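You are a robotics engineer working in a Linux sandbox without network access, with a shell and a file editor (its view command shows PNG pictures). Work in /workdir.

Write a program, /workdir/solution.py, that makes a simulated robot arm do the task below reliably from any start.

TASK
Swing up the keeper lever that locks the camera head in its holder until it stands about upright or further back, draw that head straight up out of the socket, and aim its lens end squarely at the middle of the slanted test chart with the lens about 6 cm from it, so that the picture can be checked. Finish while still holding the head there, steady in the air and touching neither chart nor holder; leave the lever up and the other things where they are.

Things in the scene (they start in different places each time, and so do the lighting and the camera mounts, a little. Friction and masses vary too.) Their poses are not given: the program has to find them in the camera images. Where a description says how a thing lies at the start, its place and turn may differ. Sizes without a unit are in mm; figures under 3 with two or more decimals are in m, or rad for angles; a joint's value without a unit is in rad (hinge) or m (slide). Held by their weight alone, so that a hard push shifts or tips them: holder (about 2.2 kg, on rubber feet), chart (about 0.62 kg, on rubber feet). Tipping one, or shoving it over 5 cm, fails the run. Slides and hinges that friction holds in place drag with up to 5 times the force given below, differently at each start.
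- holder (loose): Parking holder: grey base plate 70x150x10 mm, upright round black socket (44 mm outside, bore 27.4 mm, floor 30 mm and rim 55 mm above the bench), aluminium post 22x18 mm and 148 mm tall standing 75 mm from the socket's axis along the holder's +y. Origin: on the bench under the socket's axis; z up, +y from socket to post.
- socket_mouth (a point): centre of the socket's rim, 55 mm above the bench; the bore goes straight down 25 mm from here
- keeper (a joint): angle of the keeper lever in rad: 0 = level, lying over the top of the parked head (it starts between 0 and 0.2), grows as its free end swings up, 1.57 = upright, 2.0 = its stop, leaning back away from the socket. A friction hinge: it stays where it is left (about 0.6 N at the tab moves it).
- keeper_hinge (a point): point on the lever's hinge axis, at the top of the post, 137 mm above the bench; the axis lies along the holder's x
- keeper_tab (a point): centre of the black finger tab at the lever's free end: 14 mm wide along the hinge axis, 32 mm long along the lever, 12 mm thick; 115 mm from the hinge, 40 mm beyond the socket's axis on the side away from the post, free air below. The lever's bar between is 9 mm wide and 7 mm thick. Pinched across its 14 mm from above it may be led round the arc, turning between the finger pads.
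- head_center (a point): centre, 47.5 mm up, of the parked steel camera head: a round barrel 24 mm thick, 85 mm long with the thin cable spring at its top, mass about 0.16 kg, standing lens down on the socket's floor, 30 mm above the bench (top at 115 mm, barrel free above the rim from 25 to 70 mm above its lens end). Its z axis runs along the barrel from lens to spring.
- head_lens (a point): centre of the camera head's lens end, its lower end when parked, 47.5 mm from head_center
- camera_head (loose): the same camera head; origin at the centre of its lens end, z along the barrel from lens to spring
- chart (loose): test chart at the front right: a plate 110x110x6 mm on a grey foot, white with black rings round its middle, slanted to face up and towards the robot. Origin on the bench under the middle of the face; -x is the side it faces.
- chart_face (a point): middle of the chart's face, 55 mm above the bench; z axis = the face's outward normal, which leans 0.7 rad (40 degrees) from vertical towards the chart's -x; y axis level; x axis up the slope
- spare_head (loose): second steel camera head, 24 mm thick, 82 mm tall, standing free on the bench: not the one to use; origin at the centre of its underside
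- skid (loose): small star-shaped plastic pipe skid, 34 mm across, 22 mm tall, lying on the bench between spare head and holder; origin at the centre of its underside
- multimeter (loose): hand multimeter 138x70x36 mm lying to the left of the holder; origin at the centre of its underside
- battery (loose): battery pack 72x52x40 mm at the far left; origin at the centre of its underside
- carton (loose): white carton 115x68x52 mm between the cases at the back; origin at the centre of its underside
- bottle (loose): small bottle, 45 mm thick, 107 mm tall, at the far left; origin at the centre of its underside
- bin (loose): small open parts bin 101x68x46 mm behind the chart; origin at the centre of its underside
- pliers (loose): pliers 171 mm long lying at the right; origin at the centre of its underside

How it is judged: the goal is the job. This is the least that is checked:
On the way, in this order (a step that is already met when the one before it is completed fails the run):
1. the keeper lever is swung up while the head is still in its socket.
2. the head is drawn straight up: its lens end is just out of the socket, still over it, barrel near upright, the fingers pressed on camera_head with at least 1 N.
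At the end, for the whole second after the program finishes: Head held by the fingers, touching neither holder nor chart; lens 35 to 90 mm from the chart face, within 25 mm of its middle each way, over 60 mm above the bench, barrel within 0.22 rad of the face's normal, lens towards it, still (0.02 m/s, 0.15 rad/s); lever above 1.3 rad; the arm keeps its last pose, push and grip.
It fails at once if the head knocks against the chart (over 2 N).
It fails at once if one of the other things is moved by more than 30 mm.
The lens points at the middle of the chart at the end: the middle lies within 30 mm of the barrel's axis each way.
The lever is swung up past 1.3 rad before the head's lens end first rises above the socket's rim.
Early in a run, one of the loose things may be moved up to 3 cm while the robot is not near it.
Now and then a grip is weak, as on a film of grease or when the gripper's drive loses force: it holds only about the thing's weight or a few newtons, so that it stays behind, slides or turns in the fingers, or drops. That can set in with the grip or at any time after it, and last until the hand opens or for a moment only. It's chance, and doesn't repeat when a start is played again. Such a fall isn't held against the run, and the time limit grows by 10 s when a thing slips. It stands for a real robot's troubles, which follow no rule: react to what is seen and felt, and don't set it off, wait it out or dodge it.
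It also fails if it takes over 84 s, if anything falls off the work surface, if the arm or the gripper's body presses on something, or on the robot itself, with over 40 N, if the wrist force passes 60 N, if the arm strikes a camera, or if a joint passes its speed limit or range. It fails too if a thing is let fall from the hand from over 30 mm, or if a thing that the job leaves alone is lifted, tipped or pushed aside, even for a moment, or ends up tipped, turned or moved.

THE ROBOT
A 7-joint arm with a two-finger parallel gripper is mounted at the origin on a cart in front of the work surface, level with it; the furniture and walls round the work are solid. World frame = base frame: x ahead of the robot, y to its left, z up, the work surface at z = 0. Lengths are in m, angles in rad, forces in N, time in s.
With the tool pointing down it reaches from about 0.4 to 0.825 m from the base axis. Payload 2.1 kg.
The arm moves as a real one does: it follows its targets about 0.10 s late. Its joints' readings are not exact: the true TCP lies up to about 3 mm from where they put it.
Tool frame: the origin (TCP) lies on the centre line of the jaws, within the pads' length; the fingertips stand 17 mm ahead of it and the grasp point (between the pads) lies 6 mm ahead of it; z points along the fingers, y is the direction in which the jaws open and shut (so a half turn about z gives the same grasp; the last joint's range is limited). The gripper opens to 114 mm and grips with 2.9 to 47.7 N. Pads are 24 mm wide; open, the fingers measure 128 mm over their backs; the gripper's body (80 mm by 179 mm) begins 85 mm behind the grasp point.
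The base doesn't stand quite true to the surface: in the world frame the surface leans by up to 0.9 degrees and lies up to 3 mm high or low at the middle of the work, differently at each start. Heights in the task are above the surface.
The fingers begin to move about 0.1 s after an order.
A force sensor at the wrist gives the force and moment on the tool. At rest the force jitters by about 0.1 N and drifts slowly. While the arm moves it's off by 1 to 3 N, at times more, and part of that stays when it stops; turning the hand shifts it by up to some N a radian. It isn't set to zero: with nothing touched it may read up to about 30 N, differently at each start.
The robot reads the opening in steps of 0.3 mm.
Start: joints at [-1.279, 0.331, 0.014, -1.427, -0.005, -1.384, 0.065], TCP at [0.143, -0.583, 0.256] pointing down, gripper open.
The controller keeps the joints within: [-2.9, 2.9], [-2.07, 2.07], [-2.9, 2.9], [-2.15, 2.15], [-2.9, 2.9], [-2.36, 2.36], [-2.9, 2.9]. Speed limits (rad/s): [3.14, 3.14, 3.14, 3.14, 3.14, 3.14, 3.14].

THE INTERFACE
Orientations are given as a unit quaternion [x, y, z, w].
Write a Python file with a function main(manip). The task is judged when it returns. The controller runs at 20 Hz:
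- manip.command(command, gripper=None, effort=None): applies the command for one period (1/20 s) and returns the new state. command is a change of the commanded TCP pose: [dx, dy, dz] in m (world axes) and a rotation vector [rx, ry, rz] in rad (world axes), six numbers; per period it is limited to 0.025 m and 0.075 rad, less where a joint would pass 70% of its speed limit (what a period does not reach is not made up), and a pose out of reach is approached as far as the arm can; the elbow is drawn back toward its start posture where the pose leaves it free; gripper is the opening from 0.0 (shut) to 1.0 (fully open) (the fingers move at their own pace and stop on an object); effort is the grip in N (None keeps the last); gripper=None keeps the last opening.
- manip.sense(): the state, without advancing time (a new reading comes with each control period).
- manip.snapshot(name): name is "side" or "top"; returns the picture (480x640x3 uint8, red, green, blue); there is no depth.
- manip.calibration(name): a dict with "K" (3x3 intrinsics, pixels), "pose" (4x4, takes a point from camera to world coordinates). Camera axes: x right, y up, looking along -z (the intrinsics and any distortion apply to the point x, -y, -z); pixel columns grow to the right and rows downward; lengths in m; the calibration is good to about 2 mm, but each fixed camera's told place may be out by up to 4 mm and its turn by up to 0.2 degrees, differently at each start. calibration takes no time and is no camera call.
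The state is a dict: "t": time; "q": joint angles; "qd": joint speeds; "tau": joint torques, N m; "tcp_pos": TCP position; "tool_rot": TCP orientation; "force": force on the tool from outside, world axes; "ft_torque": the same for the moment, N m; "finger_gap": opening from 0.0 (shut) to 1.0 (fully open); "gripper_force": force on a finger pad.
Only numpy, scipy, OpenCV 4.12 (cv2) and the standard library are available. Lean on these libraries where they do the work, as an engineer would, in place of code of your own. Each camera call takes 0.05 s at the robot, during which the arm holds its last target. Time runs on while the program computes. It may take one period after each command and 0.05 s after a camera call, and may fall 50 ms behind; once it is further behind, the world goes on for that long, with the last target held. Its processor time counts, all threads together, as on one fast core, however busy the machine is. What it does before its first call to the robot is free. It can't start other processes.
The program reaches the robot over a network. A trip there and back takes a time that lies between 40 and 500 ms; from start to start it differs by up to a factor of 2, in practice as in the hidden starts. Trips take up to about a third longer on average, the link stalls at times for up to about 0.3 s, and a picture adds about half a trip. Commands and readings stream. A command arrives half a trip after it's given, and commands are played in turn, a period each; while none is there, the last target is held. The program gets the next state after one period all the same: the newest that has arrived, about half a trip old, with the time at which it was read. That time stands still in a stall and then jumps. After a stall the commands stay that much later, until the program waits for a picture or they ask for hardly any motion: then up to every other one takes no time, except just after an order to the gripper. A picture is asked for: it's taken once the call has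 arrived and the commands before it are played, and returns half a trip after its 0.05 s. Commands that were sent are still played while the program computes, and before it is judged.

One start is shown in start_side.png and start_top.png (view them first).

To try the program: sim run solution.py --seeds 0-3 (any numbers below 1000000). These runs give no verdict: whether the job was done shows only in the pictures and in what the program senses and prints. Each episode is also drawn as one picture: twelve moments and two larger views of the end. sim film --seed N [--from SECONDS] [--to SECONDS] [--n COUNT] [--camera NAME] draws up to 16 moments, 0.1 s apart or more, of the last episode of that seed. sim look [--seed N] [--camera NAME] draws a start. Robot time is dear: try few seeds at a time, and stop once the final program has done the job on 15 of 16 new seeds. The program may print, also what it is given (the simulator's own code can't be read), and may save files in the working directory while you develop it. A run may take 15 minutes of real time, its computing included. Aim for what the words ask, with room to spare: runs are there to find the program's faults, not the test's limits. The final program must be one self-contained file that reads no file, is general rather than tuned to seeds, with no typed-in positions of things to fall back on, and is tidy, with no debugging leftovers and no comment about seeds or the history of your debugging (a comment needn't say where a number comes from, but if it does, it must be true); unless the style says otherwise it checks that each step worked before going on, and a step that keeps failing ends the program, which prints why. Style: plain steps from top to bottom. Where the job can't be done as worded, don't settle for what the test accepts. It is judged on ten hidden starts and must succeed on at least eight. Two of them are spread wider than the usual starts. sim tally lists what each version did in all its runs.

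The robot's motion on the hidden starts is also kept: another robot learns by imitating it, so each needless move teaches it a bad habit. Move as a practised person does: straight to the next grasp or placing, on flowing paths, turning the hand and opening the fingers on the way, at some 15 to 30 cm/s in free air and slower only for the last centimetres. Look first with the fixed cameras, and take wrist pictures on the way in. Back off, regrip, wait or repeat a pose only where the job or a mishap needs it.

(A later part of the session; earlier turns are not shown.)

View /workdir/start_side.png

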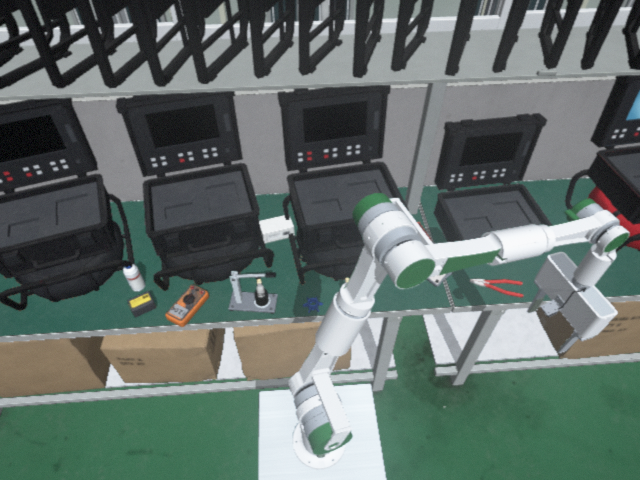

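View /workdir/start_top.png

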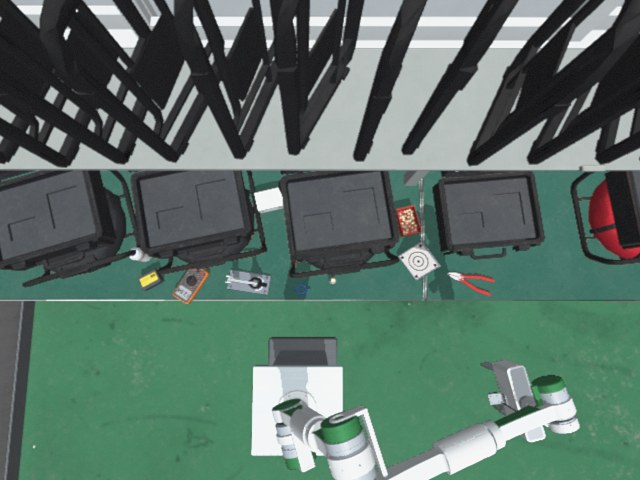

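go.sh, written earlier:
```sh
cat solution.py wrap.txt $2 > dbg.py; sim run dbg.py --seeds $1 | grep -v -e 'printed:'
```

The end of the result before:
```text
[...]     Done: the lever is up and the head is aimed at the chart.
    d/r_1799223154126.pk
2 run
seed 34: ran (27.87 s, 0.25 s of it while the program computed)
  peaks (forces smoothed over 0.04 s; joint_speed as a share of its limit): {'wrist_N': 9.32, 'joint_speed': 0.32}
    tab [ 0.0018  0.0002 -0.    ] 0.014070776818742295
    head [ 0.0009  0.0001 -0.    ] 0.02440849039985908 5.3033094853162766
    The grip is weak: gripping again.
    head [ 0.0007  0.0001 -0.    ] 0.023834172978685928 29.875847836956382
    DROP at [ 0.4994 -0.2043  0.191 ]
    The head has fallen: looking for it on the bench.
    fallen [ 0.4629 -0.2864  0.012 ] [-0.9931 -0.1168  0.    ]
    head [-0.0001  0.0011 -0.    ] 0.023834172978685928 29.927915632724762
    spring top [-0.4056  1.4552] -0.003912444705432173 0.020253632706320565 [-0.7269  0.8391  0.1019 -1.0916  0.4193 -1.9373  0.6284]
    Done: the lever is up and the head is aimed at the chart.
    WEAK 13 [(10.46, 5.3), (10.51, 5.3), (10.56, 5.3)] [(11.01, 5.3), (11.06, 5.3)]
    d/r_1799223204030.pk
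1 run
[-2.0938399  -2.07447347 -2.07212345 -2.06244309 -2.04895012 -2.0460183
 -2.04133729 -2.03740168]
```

```bash
cd /workdir; cp solution.py verbose.py; python3 - <<'E'
import re
s=open('solution.py').read()
s=re.sub(r' *print\("(fit|recheck|tab|head|fallen|spring)", .*\n','',s)
open('solution.py','w').write(s)
E
cat > f_moved.txt <<'E'
_V=View.__init__; _n=[0]
def _init(self,manip,name):
    _V(self,manip,name); _n[0]+=1
    if _n[0]<=2:
        T=np.eye(4);T[:3,3]=(.021,-.02,0);self.projection=self.projection@T
View.__init__=_init
E
cat verbose.py wrap.txt f_moved.txt > dbg.py; sim run dbg.py --seeds 58-59 | grep -v drawn; cp $(ls -t pics/film_*_34.png | head -1) a.png; cat solution.py | sed -n '150,600p'; awk 'length>120' solution.py
```

View /workdir/a.png

```text
seed 58: ran (16.33 s, 0.28 s of it while the program computed)
  peaks (forces smoothed over 0.04 s; joint_speed as a share of its limit): {'wrist_N': 9.66, 'joint_speed': 0.25}
  printed:
    fit [ 0.5002  0.0876 -0.1491  0.1585] [ 0.5003  0.0927 -0.1749  0.1585] 0.85 0.9
    recheck [ 0.021  -0.0205  0.0036  0.    ] 0.825450500040844
    tab [-0.0006  0.0001 -0.    ] 0.014070776818742295
    fit [ 0.5315 -0.4442 -0.9555] [ 0.5271 -0.438  -0.9757] 0.96 0.96
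    head [ 0.0002 -0.      0.    ] 0.023834172978685928 29.994641840457916
    spring side [0.0729 1.0477] -0.0011643098254061001 0.08295459121128398 [-0.2504  0.3205 -0.145  -1.8746 -0.6135 -0.7851  0.2271]
    Done: the lever is up and the head is aimed at the chart.
    d/r_1799223249069.pk
seed 59: ran (16.73 s, 0.32 s of it while the program computed)
  peaks (forces smoothed over 0.04 s; joint_speed as a share of its limit): {'wrist_N': 11.91, 'joint_speed': 0.24}
  printed:
    fit [ 0.4218  0.1732 -0.0735  0.0681] [ 0.4256  0.177  -0.0726  0.0681] 0.96 0.92
    recheck [ 0.021  -0.0199 -0.0011  0.    ] 0.9665862523729446
    tab [ 0.0025 -0.0002 -0.    ] 0.014070776818742295
    fit [ 0.5203 -0.3688 -1.3468] [ 0.5287 -0.3666 -1.3477] 0.78 0.75
    head [ 0.0004 -0.     -0.    ] 0.023834172978685928 29.987052083015442
    spring side [0.5456 1.7914] 0.004791709366542914 0.11144037653825108 [-0.0624  0.4205 -0.1598 -1.7304 -0.5272 -1.0969  0.6469]
    Done: the lever is up and the head is aimed at the chart.
    d/r_1799223250680.pk
2 run
        for variant in variants:
            parts = model.parts(np.r_[middle[:2], variant])
            score = 0
            for view, shift in zip(views, shifts):
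                low, high = view.window(parts, 3)
                template = paint(view.labels(parts, (low, high), 2), model.greys, 2)
                start = np.maximum(low + shift.min((0, 1)), 0).astype(int)
                area = view.crop((start, (high + shift.max((0, 1)) + 2).astype(int)))
                match = cv2.matchTemplate(area, template, cv2.TM_CCOEFF_NORMED)
                score = score + cv2.remap(match, shift + (low - start).astype(np.float32), None, cv2.INTER_LINEAR)
            peak = np.unravel_index(score.argmax(), score.shape)
            if score[peak] > best_score:
                best_score, best_pose = score[peak], np.r_[grid[peak][:2], variant]
    return best_pose


def fit(view, model, pose, free=3):
    """Refine the first `free` numbers of a pose in one view. Returns the pose and its correlation with the picture."""
    pose = np.array(pose, float)
    steps = np.diag(model.steps)[:free]
    each = np.eye(len(model.greys))
    for _ in range(2):
        window = view.window(model.parts(pose), 6)
        labels = view.labels(model.parts(pose), window)
        cover = np.stack([paint(labels, one) for one in each], -1)
        near = cv2.dilate(np.uint8(cover[..., 0] < 0.9), np.ones((5, 5))) > 0
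        seen, cover = view.crop(window)[near], cover[near]

        # The parts' grey levels in this light; shaded and hidden pixels count for little.
        greys = model.greys
        for _ in range(3):
            weighted = cover.T / (1 + ((cover @ greys - seen) / 25) ** 2)
            greys = np.linalg.solve(weighted @ cover + 2 * each, weighted @ seen + 2 * model.greys)

        def misfit(change):
            return paint(view.labels(model.parts(pose + change @ steps), window), greys)[near] - seen

        def slopes(change):
            return np.stack([misfit(change + half) - misfit(change - half) for half in np.eye(free) / 2], 1)

        result = least_squares(misfit, np.zeros(free), slopes, loss="soft_l1", f_scale=10,
                               max_nfev=6, xtol=0.02, ftol=1e-3)
        pose += result.x @ steps
    return pose, np.corrcoef(result.fun + seen, seen)[0, 1]


def combine(top_pose, top_match, side_pose, side_match):
    """One pose from the two cameras' fits, or None if they cannot be trusted."""
    difference = top_pose - side_pose
    worse, better = sorted((top_match, side_match))
    if worse > 0.45 and np.hypot(*difference[:2]) < 0.02 and abs(difference[2]) < 0.12:
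        return side_pose + 0.55 * difference
    if worse < 0.65 and better > 0.75:  # mostly hidden from one camera
        return top_pose if top_match > side_match else side_pose
    return None


def find_holder(manip, lever_angles):
    """The holder's pose from both cameras, its pose as the top camera alone sees it, and that camera's picture."""
    variants = list(itertools.product(np.arange(-0.75, 0.76, 0.15), lever_angles))
    for _ in range(TRIES):
        top, side = View(manip, "top"), View(manip, "side")
        rough = search([top, side], Holder, (0.38, 0.66), (-0.2, 0.39), variants)
        side_pose, side_match = fit(side, Holder, rough, free=4)
        top_pose, top_match = fit(top, Holder, np.r_[rough[:3], side_pose[3]])
        pose = combine(top_pose, top_match, side_pose, side_match)
        if pose is not None:
            return pose, top_pose, top
    raise StepFailed("the holder was not found in the pictures")


def recheck_holder(manip, pose, top_pose):
    """The holder's pose, brought up to date if the top camera shows that it has been moved."""
    top = View(manip, "top")
    x, y, yaw, angle = top_pose
    variants = [(yaw + turn, angle) for turn in (-0.3, -0.15, 0, 0.15, 0.3)]
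    rough = search([top], Holder, (x - 0.05, x + 0.05), (y - 0.05, y + 0.04), variants, tile=0.1)
    new_pose, match = max((fit(top, Holder, start) for start in (top_pose, rough)), key=lambda found: found[1])
    change = new_pose - top_pose
    if np.hypot(*change[:2]) < 0.003 and abs(change[2]) < 0.04:
        return pose
    if match < 0.55:
        raise StepFailed("the holder is no longer to be seen")
    return new_pose


def find_chart(manip):
    """The chart's pose; and for each camera its picture and how far to the left it sees things there."""
    for _ in range(TRIES):
        top, side = View(manip, "top"), View(manip, "side")
        rough = search([top, side], Chart, (0.38, 0.68), (-0.7, -0.11), np.arange(-2.1, 0.1, 0.15))
        (top_pose, top_match), (side_pose, side_match) = fit(top, Chart, rough), fit(side, Chart, rough)
        pose = combine(top_pose, top_match, side_pose, side_match)
        if pose is not None:
            errors = np.clip([side_pose[1] - pose[1], top_pose[1] - pose[1]], -0.007, 0.007)
            return pose, list(zip((side, top), errors))
    raise StepFailed("the chart was not found in the pictures")


def blobs(mask, least):
    """The pixels (column, row) of each connected patch that has at least so many."""
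    count, labels, stats, _ = cv2.connectedComponentsWithStats(np.uint8(mask))
    return [np.argwhere(labels == i)[:, ::-1] for i in range(1, count) if stats[i, cv2.CC_STAT_AREA] >= least]


def find_spring(view, earlier, expected):
    """Pixel of the brass patch nearest the expected pixel that was not in the earlier picture, or None."""
    low = np.rint(expected).astype(int) - 16
    window = np.s_[low[1]:low[1] + 33, low[0]:low[0] + 33]
    now, before = view.image[window].astype(int), earlier.image[window].astype(int)
    red, green, blue = np.moveaxis(now, -1, 0)
    brass = (np.minimum(red, green) - blue > 15) & (red > green - 4) & (red < 1.25 * green)
    centres = [low + pixels.mean(0) for pixels in blobs(brass & (np.abs(now - before).max(-1) > 25), 4)]
    return min(centres, key=lambda centre: np.linalg.norm(centre - expected), default=None)


def find_fallen_head(top, earlier, chart):
    """Lens end and direction (lens to spring) of the one head-sized light patch that is new on the bench."""
    new = top.grey - earlier.grey > 40
    whole = np.zeros(2, int), np.array(new.shape[::-1])
    new &= cv2.dilate(top.labels(Chart.parts(chart), whole, 1), np.ones((5, 5))) == 0
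    to_bench = np.linalg.inv(top.projection @ [[1, 0, 0], [0, 1, 0], [0, 0, BARREL_WIDTH / 2], [0, 0, 1]])
    found = []
    for pixels in blobs(new, 60):
        points = cv2.perspectiveTransform(pixels[None].astype(float), to_bench)[0]
        centre = points.mean(0)
        axes = np.linalg.svd(points - centre, full_matrices=False)[2]
        along, across = ((points - centre) @ axes.T).T
        if 0.072 < np.ptp(along) < 0.110 and np.ptp(across) < 0.034 and centre[0] > 0.37:
            sign = np.sign(np.sum(along ** 3))  # the thin end is the spring
            direction = sign * axes[0]
            found.append((np.r_[centre + direction * (sign * along).min(), BARREL_WIDTH / 2], np.r_[direction, 0]))
    if len(found) != 1:
        raise StepFailed("the head is lost and cannot be made out for certain on the bench")
    return found[0]


# ---------------------------------------------------------------- moving

def curve(*corners):
    """Points along a smooth path from the first corner to the last that rounds off those between."""
    count, degree = len(corners), min(2, len(corners) - 1)
    knots = np.r_[[0] * degree, np.linspace(0, 1, count - degree + 1), [1] * degree]
    return BSpline(knots, np.array(corners), degree)(np.linspace(0, 1, 300))


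class Arm:
    """Keeps the commanded grasp point and hand orientation, and leads them along paths."""

    def __init__(self, manip):
        self.manip = manip
        self.take_bearings()

    def take_bearings(self):
        """With the arm at rest and touching nothing, its commanded pose is the one that it reads."""
        self.state = self.manip.sense()
        self.point, self.turn = self.read_point, Rotation.from_quat(self.state["tool_rot"])

    @property
    def read_point(self):
        return self.state["tcp_pos"] + Rotation.from_quat(self.state["tool_rot"]).apply(GRASP_POINT)

    @property
    def lag(self):
        return np.linalg.norm(self.read_point - self.point)

    @property
    def gap(self):
        return self.state["finger_gap"] * FULL_OPENING

    def holds(self, width):
        return abs(self.gap - width) < 0.003

    def step(self, point, turn, opening=None, effort=None):
        shift = (point - turn.apply(GRASP_POINT)) - (self.point - self.turn.apply(GRASP_POINT))
        command = np.r_[shift, (turn * self.turn.inv()).as_rotvec()]
        self.state = self.manip.command(command, None if opening is None else opening / FULL_OPENING, effort)
        self.point, self.turn = point, turn

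    def wait(self, done, seconds, opening=None, effort=None):
        """Stay in place until done() is true, or for the given time at most."""
        for _ in range(round(seconds / PERIOD)):
            self.step(self.point, self.turn, opening, effort)
            if done():
                return True
        return False

    def follow(self, path, turn=None, turning=(0, 1), speed=0.28, slow_start=0, slow_end=0, opening=None, stop=None):
        """Follow a path, slowly over the given lengths at its ends, turning the hand over the share `turning` of it.

        Returns False if stop() ended the move early.
        """
        acceleration, slow, turn_rate = 0.6, 0.07, 1.1
        along = np.r_[0, np.cumsum(np.linalg.norm(np.diff(path, axis=0), axis=1) + 1e-9)]
        left = along[-1] - along
        open_road = np.maximum(np.minimum(along - slow_start, left - slow_end), 0)
        speeds = np.sqrt(np.minimum(2 * acceleration * np.minimum(along, left), slow ** 2 + 2 * acceleration * open_road))
        speeds = np.minimum(speeds, speed)
        times = np.r_[0, np.cumsum(2 * np.diff(along) / (speeds[1:] + speeds[:-1]))]

        first = self.turn
        spin = np.zeros(3) if turn is None else (turn * first.inv()).as_rotvec()
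        spin_from, spin_to = np.interp(np.array(turning) * along[-1], along, times)
        stretch = max(1, 1.5 * np.linalg.norm(spin) / (turn_rate * (spin_to - spin_from)))
        tick = times[-1] / np.ceil(times[-1] * stretch / PERIOD)
        now, pace = 0.0, 1.0
        while now < times[-1] - 1e-6 and pace > 0:
            now += tick * pace
            share = np.clip((now - spin_from) / (spin_to - spin_from), 0, 1)
            point = np.array([np.interp(now, times, axis) for axis in path.T])
            self.step(point, Rotation.from_rotvec(spin * share ** 2 * (3 - 2 * share)) * first, opening)
            if pace < 1 or (stop and stop()):
                pace -= 0.34
        return pace == 1

    def reach(self, path, turn):
        """Follow a path that ends with the open fingers round something. Returns False, backed off, after a bump."""
        resting = self.state["force"]
        if self.follow(path, turn, turning=(0, 0.7), slow_end=0.02,
                       stop=lambda: np.linalg.norm(self.state["force"] - resting) > BUMP_FORCE):
            return True
        self.follow(curve(self.point, self.point + 0.04 * UP))
        return False

    def grip(self, width, effort):
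        """Shut the fingers. Returns how far the thing has drawn the yielding arm aside along the jaws."""
        self.wait(lambda: self.gap < width + 0.002, 2.0, opening=0.0, effort=effort)
        self.wait(lambda: False, 0.1)
        jaws = self.turn.apply([0, 1, 0])
        return jaws * ((self.read_point - self.point) @ jaws)

    def release(self, opening):
        self.wait(lambda: self.gap > opening - 0.015, 1.5, opening=opening, effort=HEAD_GRIP)


# ---------------------------------------------------------------- the job

def in_holder(holder, point):
    return rot("z", holder[2]).apply(point) + (holder[0], holder[1], 0)


def tab_at(holder, angle):
    return in_holder(holder, HINGE + TAB_RADIUS * np.array([0, -np.cos(angle), np.sin(angle)]))


def hand_at(holder):
    """Jaws along the hinge, for the tab and for the head alike."""
    return rot("z", holder[2]) * rot("x", HAND_LEAN) * DOWN


def stand_aside(arm, hand):
    """Take the hand up and to the right, where the arm hides the holder from neither camera."""
    above = np.r_[arm.point[:2], 0.29]
    arm.follow(curve(arm.point, above, (0.42, min(above[1], -0.3), 0.29), (0.28, -0.52, 0.27)), hand, turning=(0.15, 1))


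def pinch_tab(arm, holder, top_pose):
    """Go to the tab and pinch it, with a last look at the holder just before the hand hides it.

    Returns the holder's pose, put right by sight and by feel, and whether the tab is held.
    """
    tab = tab_at(holder, holder[3])
    lookout = np.array([tab[0], holder[1] - 0.17, max(tab[2] + 0.06, 0.23)])
    bend = np.array([tab[0] - 0.03, 0.3 * lookout[1] + 0.7 * arm.point[1], max(lookout[2], arm.point[2])])
    arm.follow(curve(arm.point, bend, lookout), hand_at(holder), opening=TAB_OPENING)
    holder = recheck_holder(arm.manip, holder, top_pose)
    arm.take_bearings()

    tab, hand = tab_at(holder, holder[3]), hand_at(holder)
    if not arm.reach(curve(arm.point, tab - 0.07 * hand.apply(UP), tab), hand):
        return holder, False
    aside = arm.grip(TAB_WIDTH, TAB_GRIP)
    return holder + np.r_[aside[:2], 0, 0], arm.holds(TAB_WIDTH)


def swing_lever(arm, holder):
    """Lead the pinched tab round its arc. Returns whether it is still between the fingers at the end."""
    arc = np.array([tab_at(holder, angle) for angle in np.linspace(holder[3], LEVER_GOAL, 100)])
    if not arm.follow(curve(arm.point, *arc[2:]), speed=0.15, slow_start=0.005, stop=lambda: arm.gap < TAB_WIDTH / 2):
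        return False
    arm.wait(lambda: arm.lag < 0.015, 1.0)
    return arm.holds(TAB_WIDTH)


def grip_head(arm):
    """Grip the barrel, anew if the grip feels weak. Returns the point that it is held at, or None."""
    for _ in range(TRIES):
        aside = arm.grip(BARREL_WIDTH, HEAD_GRIP)
        if not arm.holds(BARREL_WIDTH):
            return None
        if arm.wait(lambda: arm.state["gripper_force"] > 0.8 * HEAD_GRIP, 0.2):
            return arm.point + aside
        print("The grip is weak: gripping again.")
        arm.release(HEAD_OPENING)
    raise StepFailed("the grip on the head stays weak")


def pick_off_bench(arm, chart, clear_bench):
    """Find the fallen head and put the open fingers round it. Returns the hand's orientation in the head's frame."""
    stand_aside(arm, rot("z", 1.0) * DOWN)
    lens, direction = find_fallen_head(View(arm.manip, "top"), clear_bench, chart)
    heading = np.arctan2(-direction[0], direction[1])
    # Of the two ways round that the hand may take, use the one within the last joint's range.
    flip = rot("z", 0 if (heading - 0.35) % (2 * np.pi) < np.pi else np.pi)
    grasp = lens + GRASP_HEIGHT * direction + 0.005 * UP
    if not arm.reach(curve(arm.point, grasp + 0.25 * UP, grasp + 0.12 * UP, grasp), rot("z", heading) * DOWN * flip):
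        raise StepFailed("the fallen head cannot be reached")
    return rot("x", np.pi / 2) * DOWN * flip


def aim_pose(chart, grip, height):
    """Grasp point and hand orientation that put the lens squarely before the chart, and the face's normal.

    grip is the hand's orientation in the head's frame, height how far above the lens the barrel is held.
    """
    head = rot("z", chart[2] + np.pi / 2) * rot("x", -CHART_LEAN)
    normal = head.apply(UP)
    return np.r_[chart[:2], CHART_HEIGHT] + (STANDOFF + height) * normal, head * grip, normal


def carry_to_chart(arm, grasp, chart, grip):
    """Draw the head straight up and take it before the chart.

    Returns whether it is still in the fingers, and where it was last felt there.
    """
    point, hand, normal = aim_pose(chart, grip, GRASP_HEIGHT)
    lifted = np.r_[grasp[:2], 0.22] + 0.07 * (point - grasp) * (1, 1, 0)
    path = curve(arm.point, grasp, grasp + 0.09 * UP, lifted, point + 0.09 * normal, point)
    last_felt = grasp

    def lost():
        nonlocal last_felt
        if arm.holds(BARREL_WIDTH):
            last_felt = arm.read_point
        return not arm.holds(BARREL_WIDTH)

    return arm.follow(path, hand, turning=(0.2, 0.95), slow_start=0.03, slow_end=0.015, stop=lost), last_felt


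def measure_slip(arm, grip, height, earlier_views):
    """How far the head has slid out of the fingers and turned between them, judged by where its spring is seen."""
    spread = np.array([0.025, 0.3])  # of likely slides and turns, weighed against a pixel's error in the picture
    for earlier, camera_error in earlier_views:
        view = View(arm.manip, earlier.name)

        def spring_pixel(slide, turn):
            barrel = (arm.turn * rot("y", turn) * grip.inv()).apply(UP)
            return view.project(arm.point + (0, camera_error, 0) + (SPRING_HEIGHT - height - slide) * barrel)

        seen = find_spring(view, earlier, spring_pixel(0, 0))
        if seen is None:
            continue
        slide, turn = least_squares(lambda x: np.r_[spring_pixel(*x) - seen, x / spread], (0, 0), x_scale=spread).x
        # Small values are the picture's error, and a spring that has slid near the pads shows no turn.
        if abs(slide) > 0.014:
            return least_squares(lambda x: spring_pixel(x[0], 0) - seen, slide, x_scale=spread[0]).x[0], 0
        return 0, (turn if abs(turn) > 0.27 else 0)
    raise StepFailed("the head is held before the chart, but its spring is not to be seen to check the aim")


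def check_aim(arm, chart, grip, earlier_views):
    """Aim anew until the head sits in the fingers as assumed. Returns whether it is still held."""
    height = GRASP_HEIGHT
    for _ in range(TRIES):
        arm.wait(lambda: arm.lag < 0.002, 1.0)
        if not arm.holds(BARREL_WIDTH):
            return False
        if arm.lag > 0.012 or (Rotation.from_quat(arm.state["tool_rot"]) * arm.turn.inv()).magnitude() > 0.1:
            raise StepFailed("the arm cannot reach the pose before the chart")
        slide, turn = measure_slip(arm, grip, height, earlier_views)
        if slide == 0 and turn == 0:
            arm.step(arm.point, arm.turn)
            return arm.holds(BARREL_WIDTH)
        print(f"The head has slid {1000 * slide:.0f} mm and turned {turn:.2f} rad in the fingers: aiming anew.")
        height, grip = height + slide, grip * rot("y", -turn)
        point, hand, _ = aim_pose(chart, grip, height)
        arm.follow(curve(arm.point, point), hand, speed=0.1)
    raise StepFailed("the head keeps slipping in the fingers")


def do_job(manip):
    # 1. Find the holder and swing its lever up.
    holder, top_pose, clear_bench = find_holder(manip, [0.1])
    arm = Arm(manip)
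    for _ in range(TRIES):
        holder, pinched = pinch_tab(arm, holder, top_pose)
        swung = pinched and swing_lever(arm, holder)
        arm.release(HEAD_OPENING)
        if swung:
            break
        print("The tab is not between the fingers: looking at the lever again.")
        stand_aside(arm, arm.turn)
        holder, top_pose, _ = find_holder(manip, np.arange(0.1, 2.0, 0.2))
        if holder[3] > 1.5:
            break
    else:
        raise StepFailed("the lever could not be swung up")

    # 2. Go down to the head, and look at the chart while the fingers shut.
    parked, hand = in_holder(holder, (0, 0, SOCKET_FLOOR + GRASP_HEIGHT)), hand_at(holder)
    way_in = parked - 0.06 * hand.apply(UP), parked
    if not arm.reach(curve(arm.point, in_holder(holder, (0, -0.01, 0.24)), *way_in), hand):
        raise StepFailed("something is in the hand's way to the head")
    arm.step(arm.point, arm.turn, opening=0.0, effort=HEAD_GRIP)
    chart, chart_views = find_chart(manip)
    grip = rot("z", AIM_ROLL) * rot("x", HAND_LEAN) * DOWN

    # 3. Draw it out, aim it and check the aim; if it slips from the fingers, fetch it again.
    for _ in range(TRIES):
        grasp = grip_head(arm)
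        carried, last_felt = (False, None) if grasp is None else carry_to_chart(arm, grasp, chart, grip)
        if carried and check_aim(arm, chart, grip, chart_views):
            print("Done: the lever is up and the head is aimed at the chart.")
            return
        arm.release(HEAD_OPENING)
        if last_felt is not None and np.hypot(*(last_felt - parked)[:2]) < 0.012:
            print("The head stayed in its socket: gripping it again.")
            if arm.reach(curve(arm.point, *way_in), hand):
                continue
        print("The head has fallen: looking for it on the bench.")
        grip = pick_off_bench(arm, chart, clear_bench)
    raise StepFailed("the head keeps slipping from the fingers")


def main(manip):
    try:
        do_job(manip)
    except StepFailed as why:
        print(f"Stopped: {why}.")
        speeds = np.sqrt(np.minimum(2 * acceleration * np.minimum(along, left), slow ** 2 + 2 * acceleration * open_road))
```

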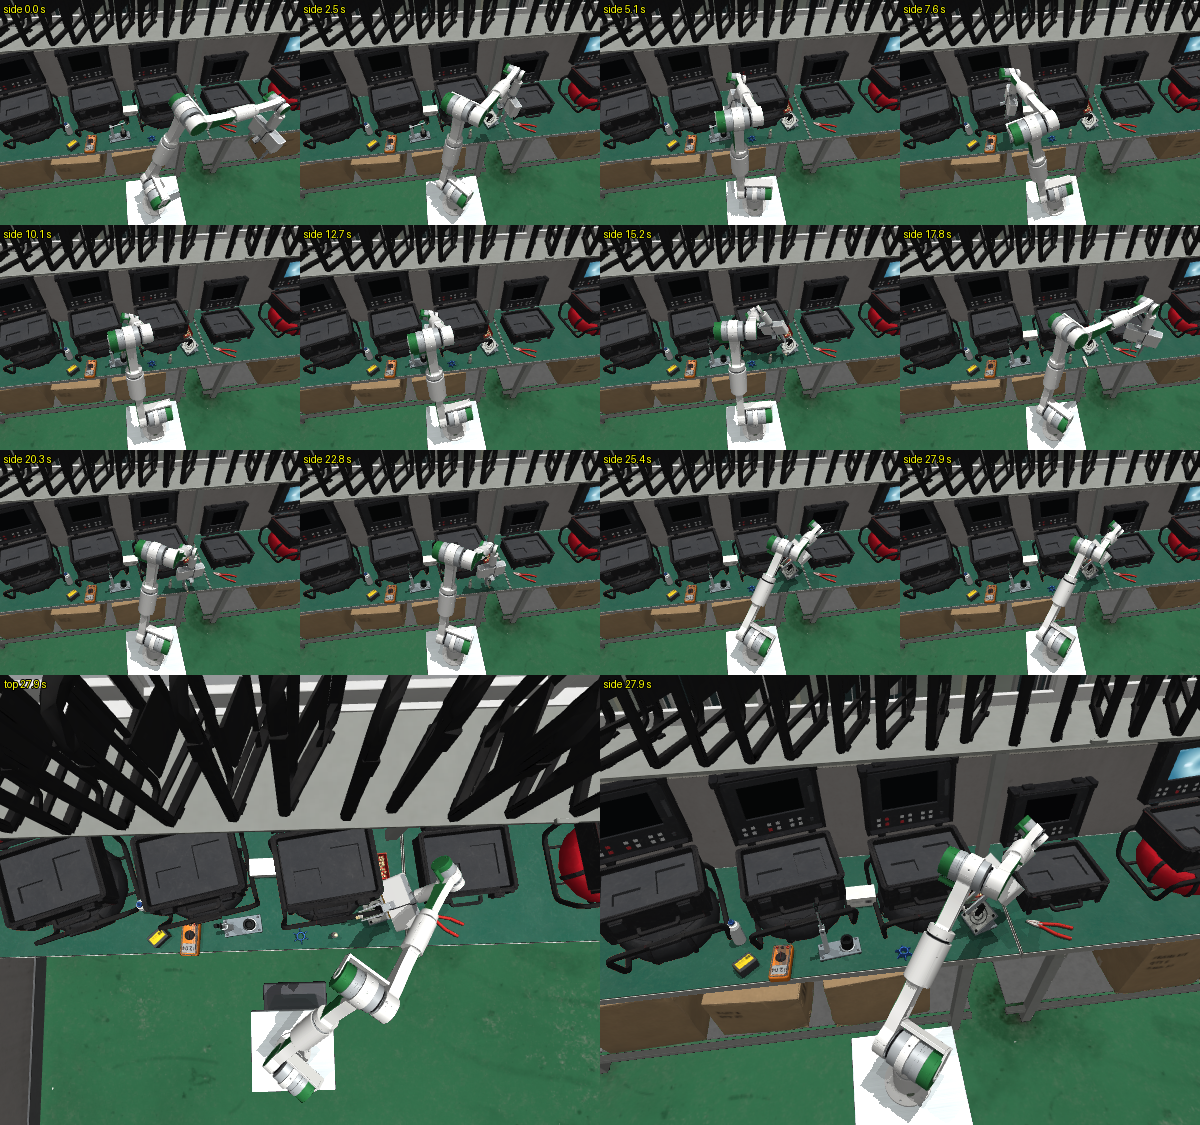

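```bash
cd /workdir; python3 - <<'E'
import pickle,glob,numpy as np
print(np.round([np.abs(pickle.load(open(f,'rb'))[1][2][3]['qd']).max() for f in sorted(glob.glob('d/r_*'))[-30:]],3))
s=open('solution.py').read()
def rep(a,b):
    global s
    assert s.count(a)==1,a
    s=s.replace(a,b)
rep('''        speeds = np.sqrt(np.minimum(2 * acceleration * np.minimum(along, left), slow ** 2 + 2 * acceleration * open_road))
        speeds = np.minimum(speeds, speed)
''','''        speeds = np.minimum(np.sqrt(2 * acceleration * np.minimum(along, left)), speed)
        speeds = np.minimum(np.sqrt(slow ** 2 + 2 * acceleration * open_road), speeds)
''')
rep('''        self.state = self.manip.sense()
''','''        self.state = self.manip.sense()
        for _ in range(20):
            if np.abs(self.state["qd"]).max() < 0.06:
                break
            self.state = self.manip.command(np.zeros(6))
''')
rep('''    def holds(self, width):''','''    def empty(self):
        return self.gap < 0.006

    def holds(self, width):''')
rep("stop=lambda: arm.gap < TAB_WIDTH / 2","stop=arm.empty")
rep("        return not arm.holds(BARREL_WIDTH)\n","        return arm.empty()\n")
rep('''        if not arm.holds(BARREL_WIDTH):
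            return False
''','''        if arm.empty():
            return False
''')
rep("            return arm.holds(BARREL_WIDTH)\n","            return not arm.empty()\n")
rep("    def release(self, opening):\n","    def release(self, opening):\n        \"\"\"Open the fingers, and wait only until they are well on their way.\"\"\"\n")
open('solution.py','w').write(s)
E
sim run solution.py --seeds 1000-1015
```

```text
[0.024 0.03  0.031 0.024 0.038 0.021 0.03  0.021 0.022 0.021 0.024 0.012
 0.023 0.025 0.018 0.023 0.024 0.023 0.027 0.022 0.03  0.021 0.024 0.027
 0.023 0.023 0.03  0.024 0.025 0.015]
seed 1000: ran (15.53 s, 0.2 s of it while the program computed)
  peaks (forces smoothed over 0.04 s; joint_speed as a share of its limit): {'wrist_N': 8.14, 'joint_speed': 0.23}
  printed:
    Done: the lever is up and the head is aimed at the chart.
seed 1001: ran (17.52 s, 0.2 s of it while the program computed)
  peaks (forces smoothed over 0.04 s; joint_speed as a share of its limit): {'wrist_N': 8.97, 'joint_speed': 0.23}
  printed:
    Done: the lever is up and the head is aimed at the chart.
seed 1002: ran (16.93 s, 0.19 s of it while the program computed)
  peaks (forces smoothed over 0.04 s; joint_speed as a share of its limit): {'wrist_N': 6.62, 'joint_speed': 0.24}
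  printed:
    Done: the lever is up and the head is aimed at the chart.
seed 1003: ran (16.77 s, 0.19 s of it while the program computed)
  peaks (forces smoothed over 0.04 s; joint_speed as a share of its limit): {'wrist_N': 9.59, 'joint_speed': 0.21}
  printed:
    Stopped: the head is held before the chart, but its spring is not to be seen to check the aim.
seed 1004: ran (16.35 s, 0.16 s of it while the program computed)
  peaks (forces smoothed over 0.04 s; joint_speed as a share of its limit): {'wrist_N': 11.24, 'joint_speed': 0.23}
  printed:
    Done: the lever is up and the head is aimed at the chart.
seed 1005: ran (16.27 s, 0.2 s of it while the program computed)
  peaks (forces smoothed over 0.04 s; joint_speed as a share of its limit): {'wrist_N': 8.56, 'joint_speed': 0.24}
  printed:
    Done: the lever is up and the head is aimed at the chart.
seed 1006: ran (15.53 s, 0.17 s of it while the program computed)
  peaks (forces smoothed over 0.04 s; joint_speed as a share of its limit): {'wrist_N': 7.6, 'joint_speed': 0.25}
  printed:
    Done: the lever is up and the head is aimed at the chart.
seed 1007: ran (15.3 s, 0.19 s of it while the program computed)
  peaks (forces smoothed over 0.04 s; joint_speed as a share of its limit): {'wrist_N': 8.63, 'joint_speed': 0.25}
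  printed:
    Done: the lever is up and the head is aimed at the chart.
seed 1008: ran (16.12 s, 0.18 s of it while the program computed)
  peaks (forces smoothed over 0.04 s; joint_speed as a share of its limit): {'wrist_N': 6.8, 'joint_speed': 0.24}
  printed:
    Done: the lever is up and the head is aimed at the chart.
seed 1009: ran (15.64 s, 0.23 s of it while the program computed)
  peaks (forces smoothed over 0.04 s; joint_speed as a share of its limit): {'wrist_N': 7.52, 'joint_speed': 0.25}
  printed:
    Done: the lever is up and the head is aimed at the chart.
seed 1010: ran (16.71 s, 0.2 s of it while the program computed)
  peaks (forces smoothed over 0.04 s; joint_speed as a share of its limit): {'wrist_N': 6.3, 'joint_speed': 0.23}
  printed:
    Done: the lever is up and the head is aimed at the chart.
seed 1011: ran (15.9 s, 0.2 s of it while the program computed)
  peaks (forces smoothed over 0.04 s; joint_speed as a share of its limit): {'wrist_N': 5.36, 'joint_speed': 0.24}
  printed:
    Done: the lever is up and the head is aimed at the chart.
seed 1012: ran (17.2 s, 0.19 s of it while the program computed)
  peaks (forces smoothed over 0.04 s; joint_speed as a share of its limit): {'wrist_N': 7.26, 'joint_speed': 0.27}
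  printed:
    Done: the lever is up and the head is aimed at the chart.
seed 1013: ran (15.77 s, 0.21 s of it while the program computed)
  peaks (forces smoothed over 0.04 s; joint_speed as a share of its limit): {'wrist_N': 7.55, 'joint_speed': 0.27}
  printed:
    Done: the lever is up and the head is aimed at the chart.
seed 1014: ran (16.0 s, 0.21 s of it while the program computed)
  peaks (forces smoothed over 0.04 s; joint_speed as a share of its limit): {'wrist_N': 7.48, 'joint_speed': 0.27}
  printed:
    Done: the lever is up and the head is aimed at the chart.
seed 1015: ran (17.93 s, 0.2 s of it while the program computed)
  peaks (forces smoothed over 0.04 s; joint_speed as a share of its limit): {'wrist_N': 8.4, 'joint_speed': 0.26}
  printed:
    Done: the lever is up and the head is aimed at the chart.
seed 1000 drawn, picture: /workdir/pics/film_99_1000.png
seed 1001 drawn, picture: /workdir/pics/film_99_1001.png
seed 1002 drawn, picture: /workdir/pics/film_99_1002.png
seed 1003 drawn, picture: /workdir/pics/film_99_1003.png
seed 1004 drawn, picture: /workdir/pics/film_99_1004.png
seed 1005 drawn, picture: /workdir/pics/film_99_1005.png
seed 1006 drawn, picture: /workdir/pics/film_99_1006.png
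seed 1007 drawn, picture: /workdir/pics/film_99_1007.png
seed 1008 drawn, picture: /workdir/pics/film_99_1008.png
seed 1009 drawn, picture: /workdir/pics/film_99_1009.png
seed 1010 drawn, picture: /workdir/pics/film_99_1010.png
seed 1011 drawn, picture: /workdir/pics/film_99_1011.png
seed 1012 drawn, picture: /workdir/pics/film_99_1012.png
seed 1013 drawn, picture: /workdir/pics/film_99_1013.png
seed 1014 drawn, picture: /workdir/pics/film_99_1014.png
seed 1015 drawn, picture: /workdir/pics/film_99_1015.png
16 run
```

```bash
cd /workdir; python3 - <<'E'
import cv2,numpy as np
A=[]
for i in range(1000,1016):
    im=cv2.imread(f'pics/film_99_{i}.png')
    x=np.hstack([im[675+215:675+305,190:310],im[675+205:675+295,600+335:600+465]])
    x=cv2.resize(x,None,fx=2.6,fy=2.6,interpolation=cv2.INTER_CUBIC);x=(255*(x/255.)**.75).astype(np.uint8);cv2.putText(x,str(i),(4,18),0,.6,(0,255,255),2);A.append(x)
A+=[A[0]*0]*2
cv2.imwrite('a.png',np.vstack([np.hstack(A[i:i+3]) for i in range(0,18,3)]))
E
sim tally | tail -8
```

View /workdir/a.png

```text
version 14, dbg.py: 2 runs, on seeds 53-54; peak wrist force 15 N, highest fall 0 mm, largest shift of a thing to be left alone 0 mm
version 15, dbg.py: 2 runs, on seeds 55-56; peak wrist force 11 N, highest fall 0 mm, largest shift of a thing to be left alone 0 mm
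version 16, dbg.py: 2 runs, on seeds 31,34; peak wrist force 9 N, highest fall 691 mm, largest shift of a thing to be left alone 0 mm
version 17, dbg.py: 2 runs, on seeds 53-54; peak wrist force 14 N, highest fall 0 mm, largest shift of a thing to be left alone 0 mm
version 18, dbg.py: 2 runs, on seeds 56-57; peak wrist force 9 N, highest fall 0 mm, largest shift of a thing to be left alone 0 mm
version 19, dbg.py: 1 runs, on seeds 34; peak wrist force 9 N, highest fall 73 mm, largest shift of a thing to be left alone 0 mm
version 20, dbg.py: 2 runs, on seeds 58-59; peak wrist force 12 N, highest fall 0 mm, largest shift of a thing to be left alone 0 mm
version 21, solution.py as it stands: 16 runs, on seeds 1000-1015; peak wrist force 11 N, highest fall 0 mm, largest shift of a thing to be left alone 0 mm
```

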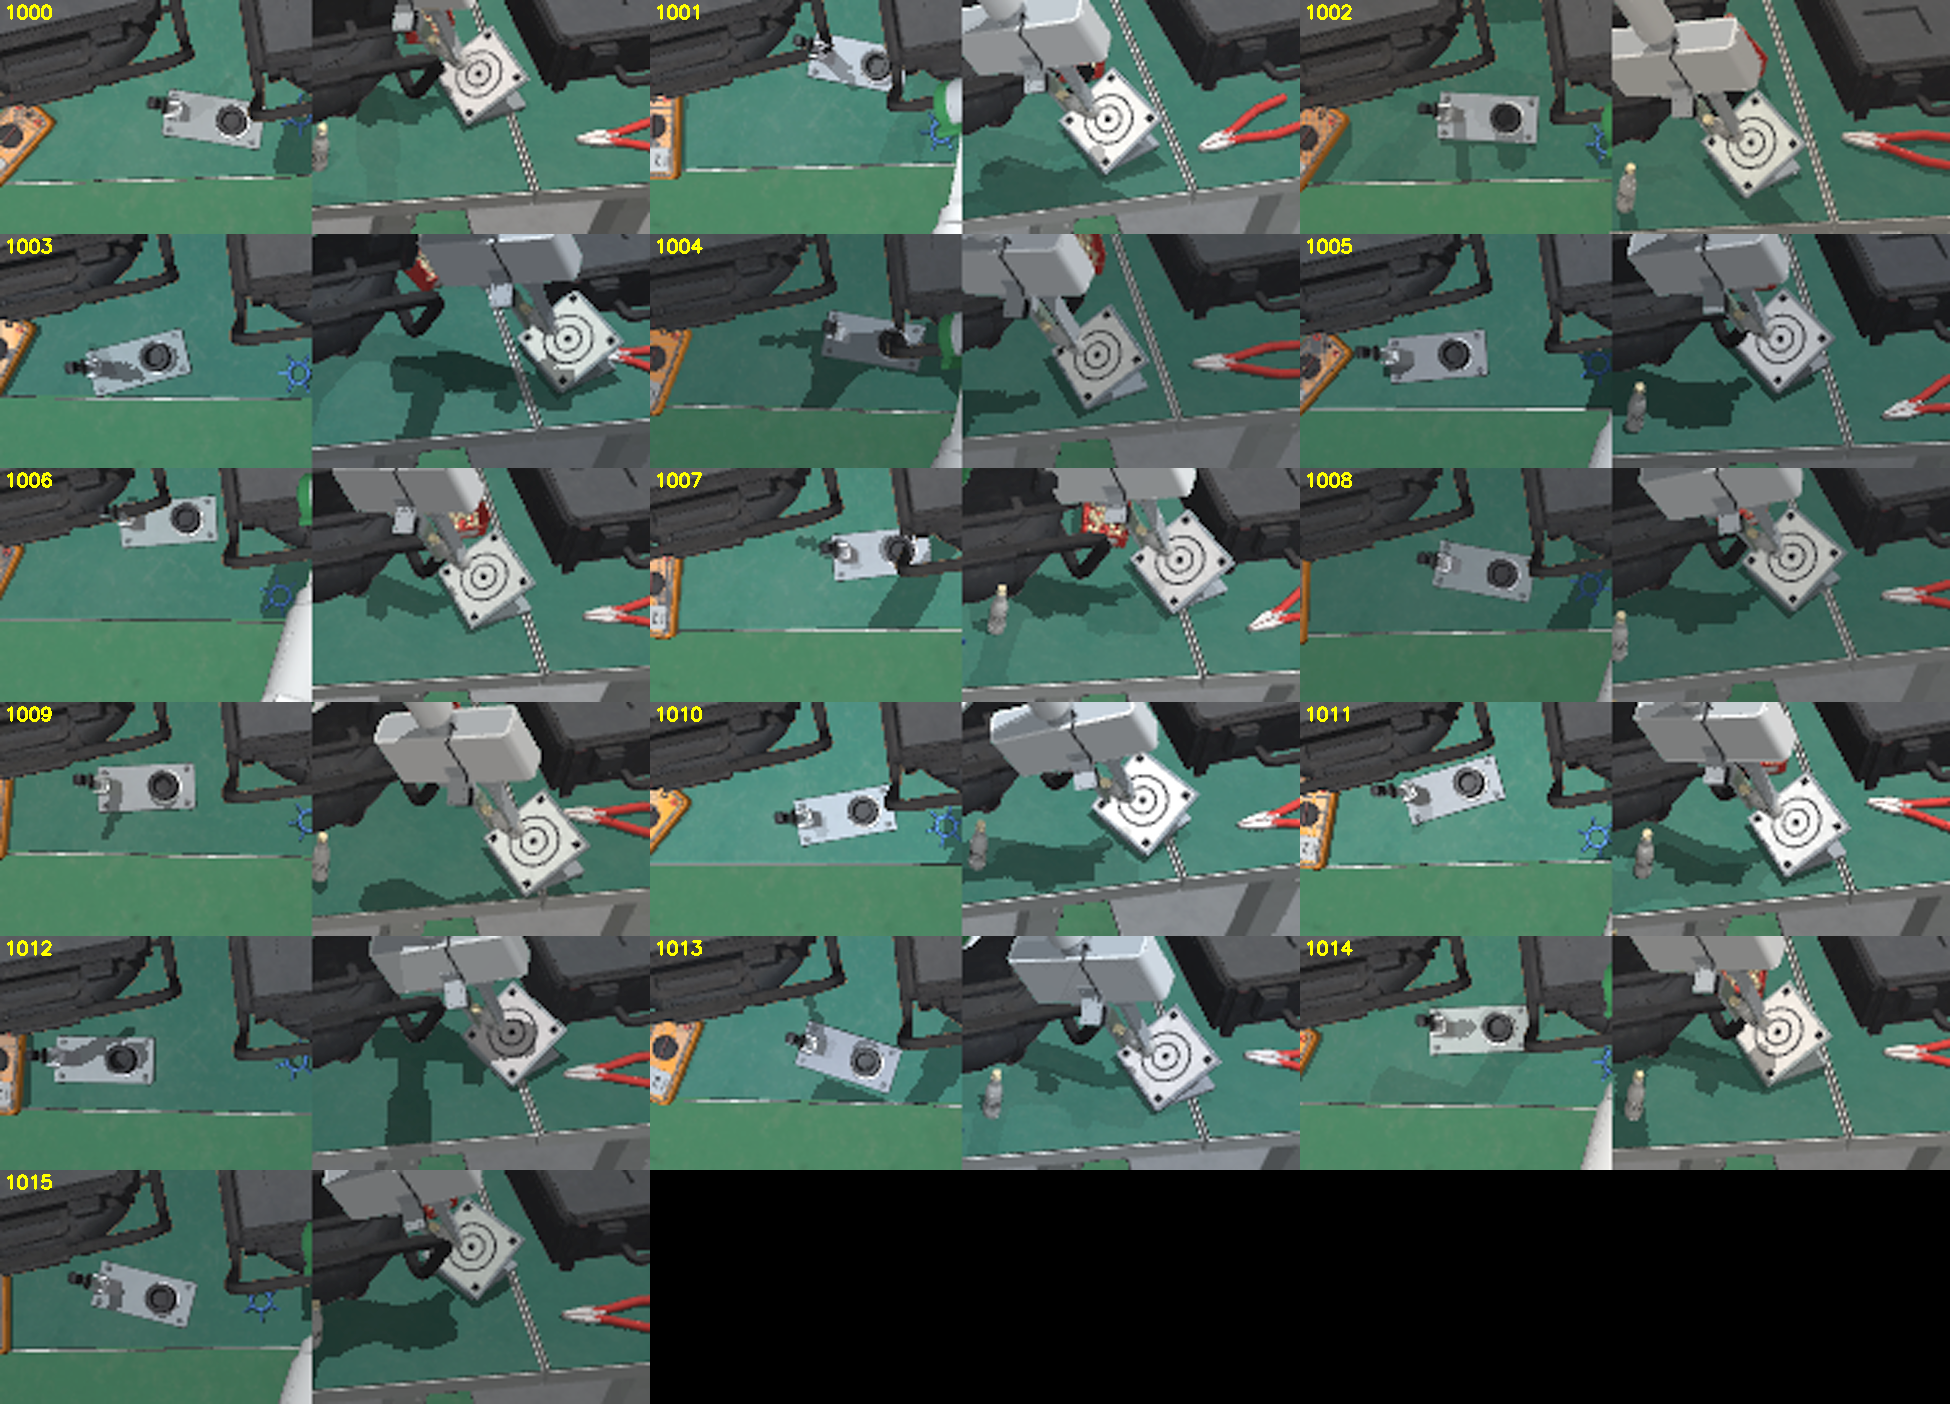

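```bash
cd /workdir; sim tally | cut -c1-190; mkdir -p dev; mv d *.txt go.sh a.png b.png c.png dev/; for f in *.py; do [ $f = solution.py ] || mv $f dev/; done; rm -rf __pycache__; grep -n 'print\|open(' solution.py; ls
```

```text
versions 1-9: 48 runs
version 10, dbg.py: 1 runs, on seeds 12; peak wrist force 7 N, highest fall 0 mm, largest shift of a thing to be left alone 0 mm
version 11, dbg.py: 6 runs, on seeds 30-35; peak wrist force 9 N, highest fall 1030 mm, largest shift of a thing to be left alone 121 mm
version 12, dbg.py: 12 runs, on seeds 36-47; peak wrist force 13 N, highest fall 0 mm, largest shift of a thing to be left alone 0 mm
version 13, dbg.py: 3 runs, on seeds 50-52; peak wrist force 8 N, highest fall 0 mm, largest shift of a thing to be left alone 0 mm
version 14, dbg.py: 2 runs, on seeds 53-54; peak wrist force 15 N, highest fall 0 mm, largest shift of a thing to be left alone 0 mm
version 15, dbg.py: 2 runs, on seeds 55-56; peak wrist force 11 N, highest fall 0 mm, largest shift of a thing to be left alone 0 mm
version 16, dbg.py: 2 runs, on seeds 31,34; peak wrist force 9 N, highest fall 691 mm, largest shift of a thing to be left alone 0 mm
version 17, dbg.py: 2 runs, on seeds 53-54; peak wrist force 14 N, highest fall 0 mm, largest shift of a thing to be left alone 0 mm
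version 18, dbg.py: 2 runs, on seeds 56-57; peak wrist force 9 N, highest fall 0 mm, largest shift of a thing to be left alone 0 mm
version 19, dbg.py: 1 runs, on seeds 34; peak wrist force 9 N, highest fall 73 mm, largest shift of a thing to be left alone 0 mm
version 20, dbg.py: 2 runs, on seeds 58-59; peak wrist force 12 N, highest fall 0 mm, largest shift of a thing to be left alone 0 mm
version 21, solution.py as it stands: 16 runs, on seeds 1000-1015; peak wrist force 11 N, highest fall 0 mm, largest shift of a thing to be left alone 0 mm
450:        print("The grip is weak: gripping again.")
531:        print(f"The head has slid {1000 * slide:.0f} mm and turned {turn:.2f} rad in the fingers: aiming anew.")
548:        print("The tab is not between the fingers: looking at the lever again.")
570:            print("Done: the lever is up and the head is aimed at the chart.")
574:            print("The head stayed in its socket: gripping it again.")
577:        print("The head has fallen: looking for it on the bench.")
586:        print(f"Stopped: {why}.")
dev
pics
solution.py
start_side.png
start_top.png
```

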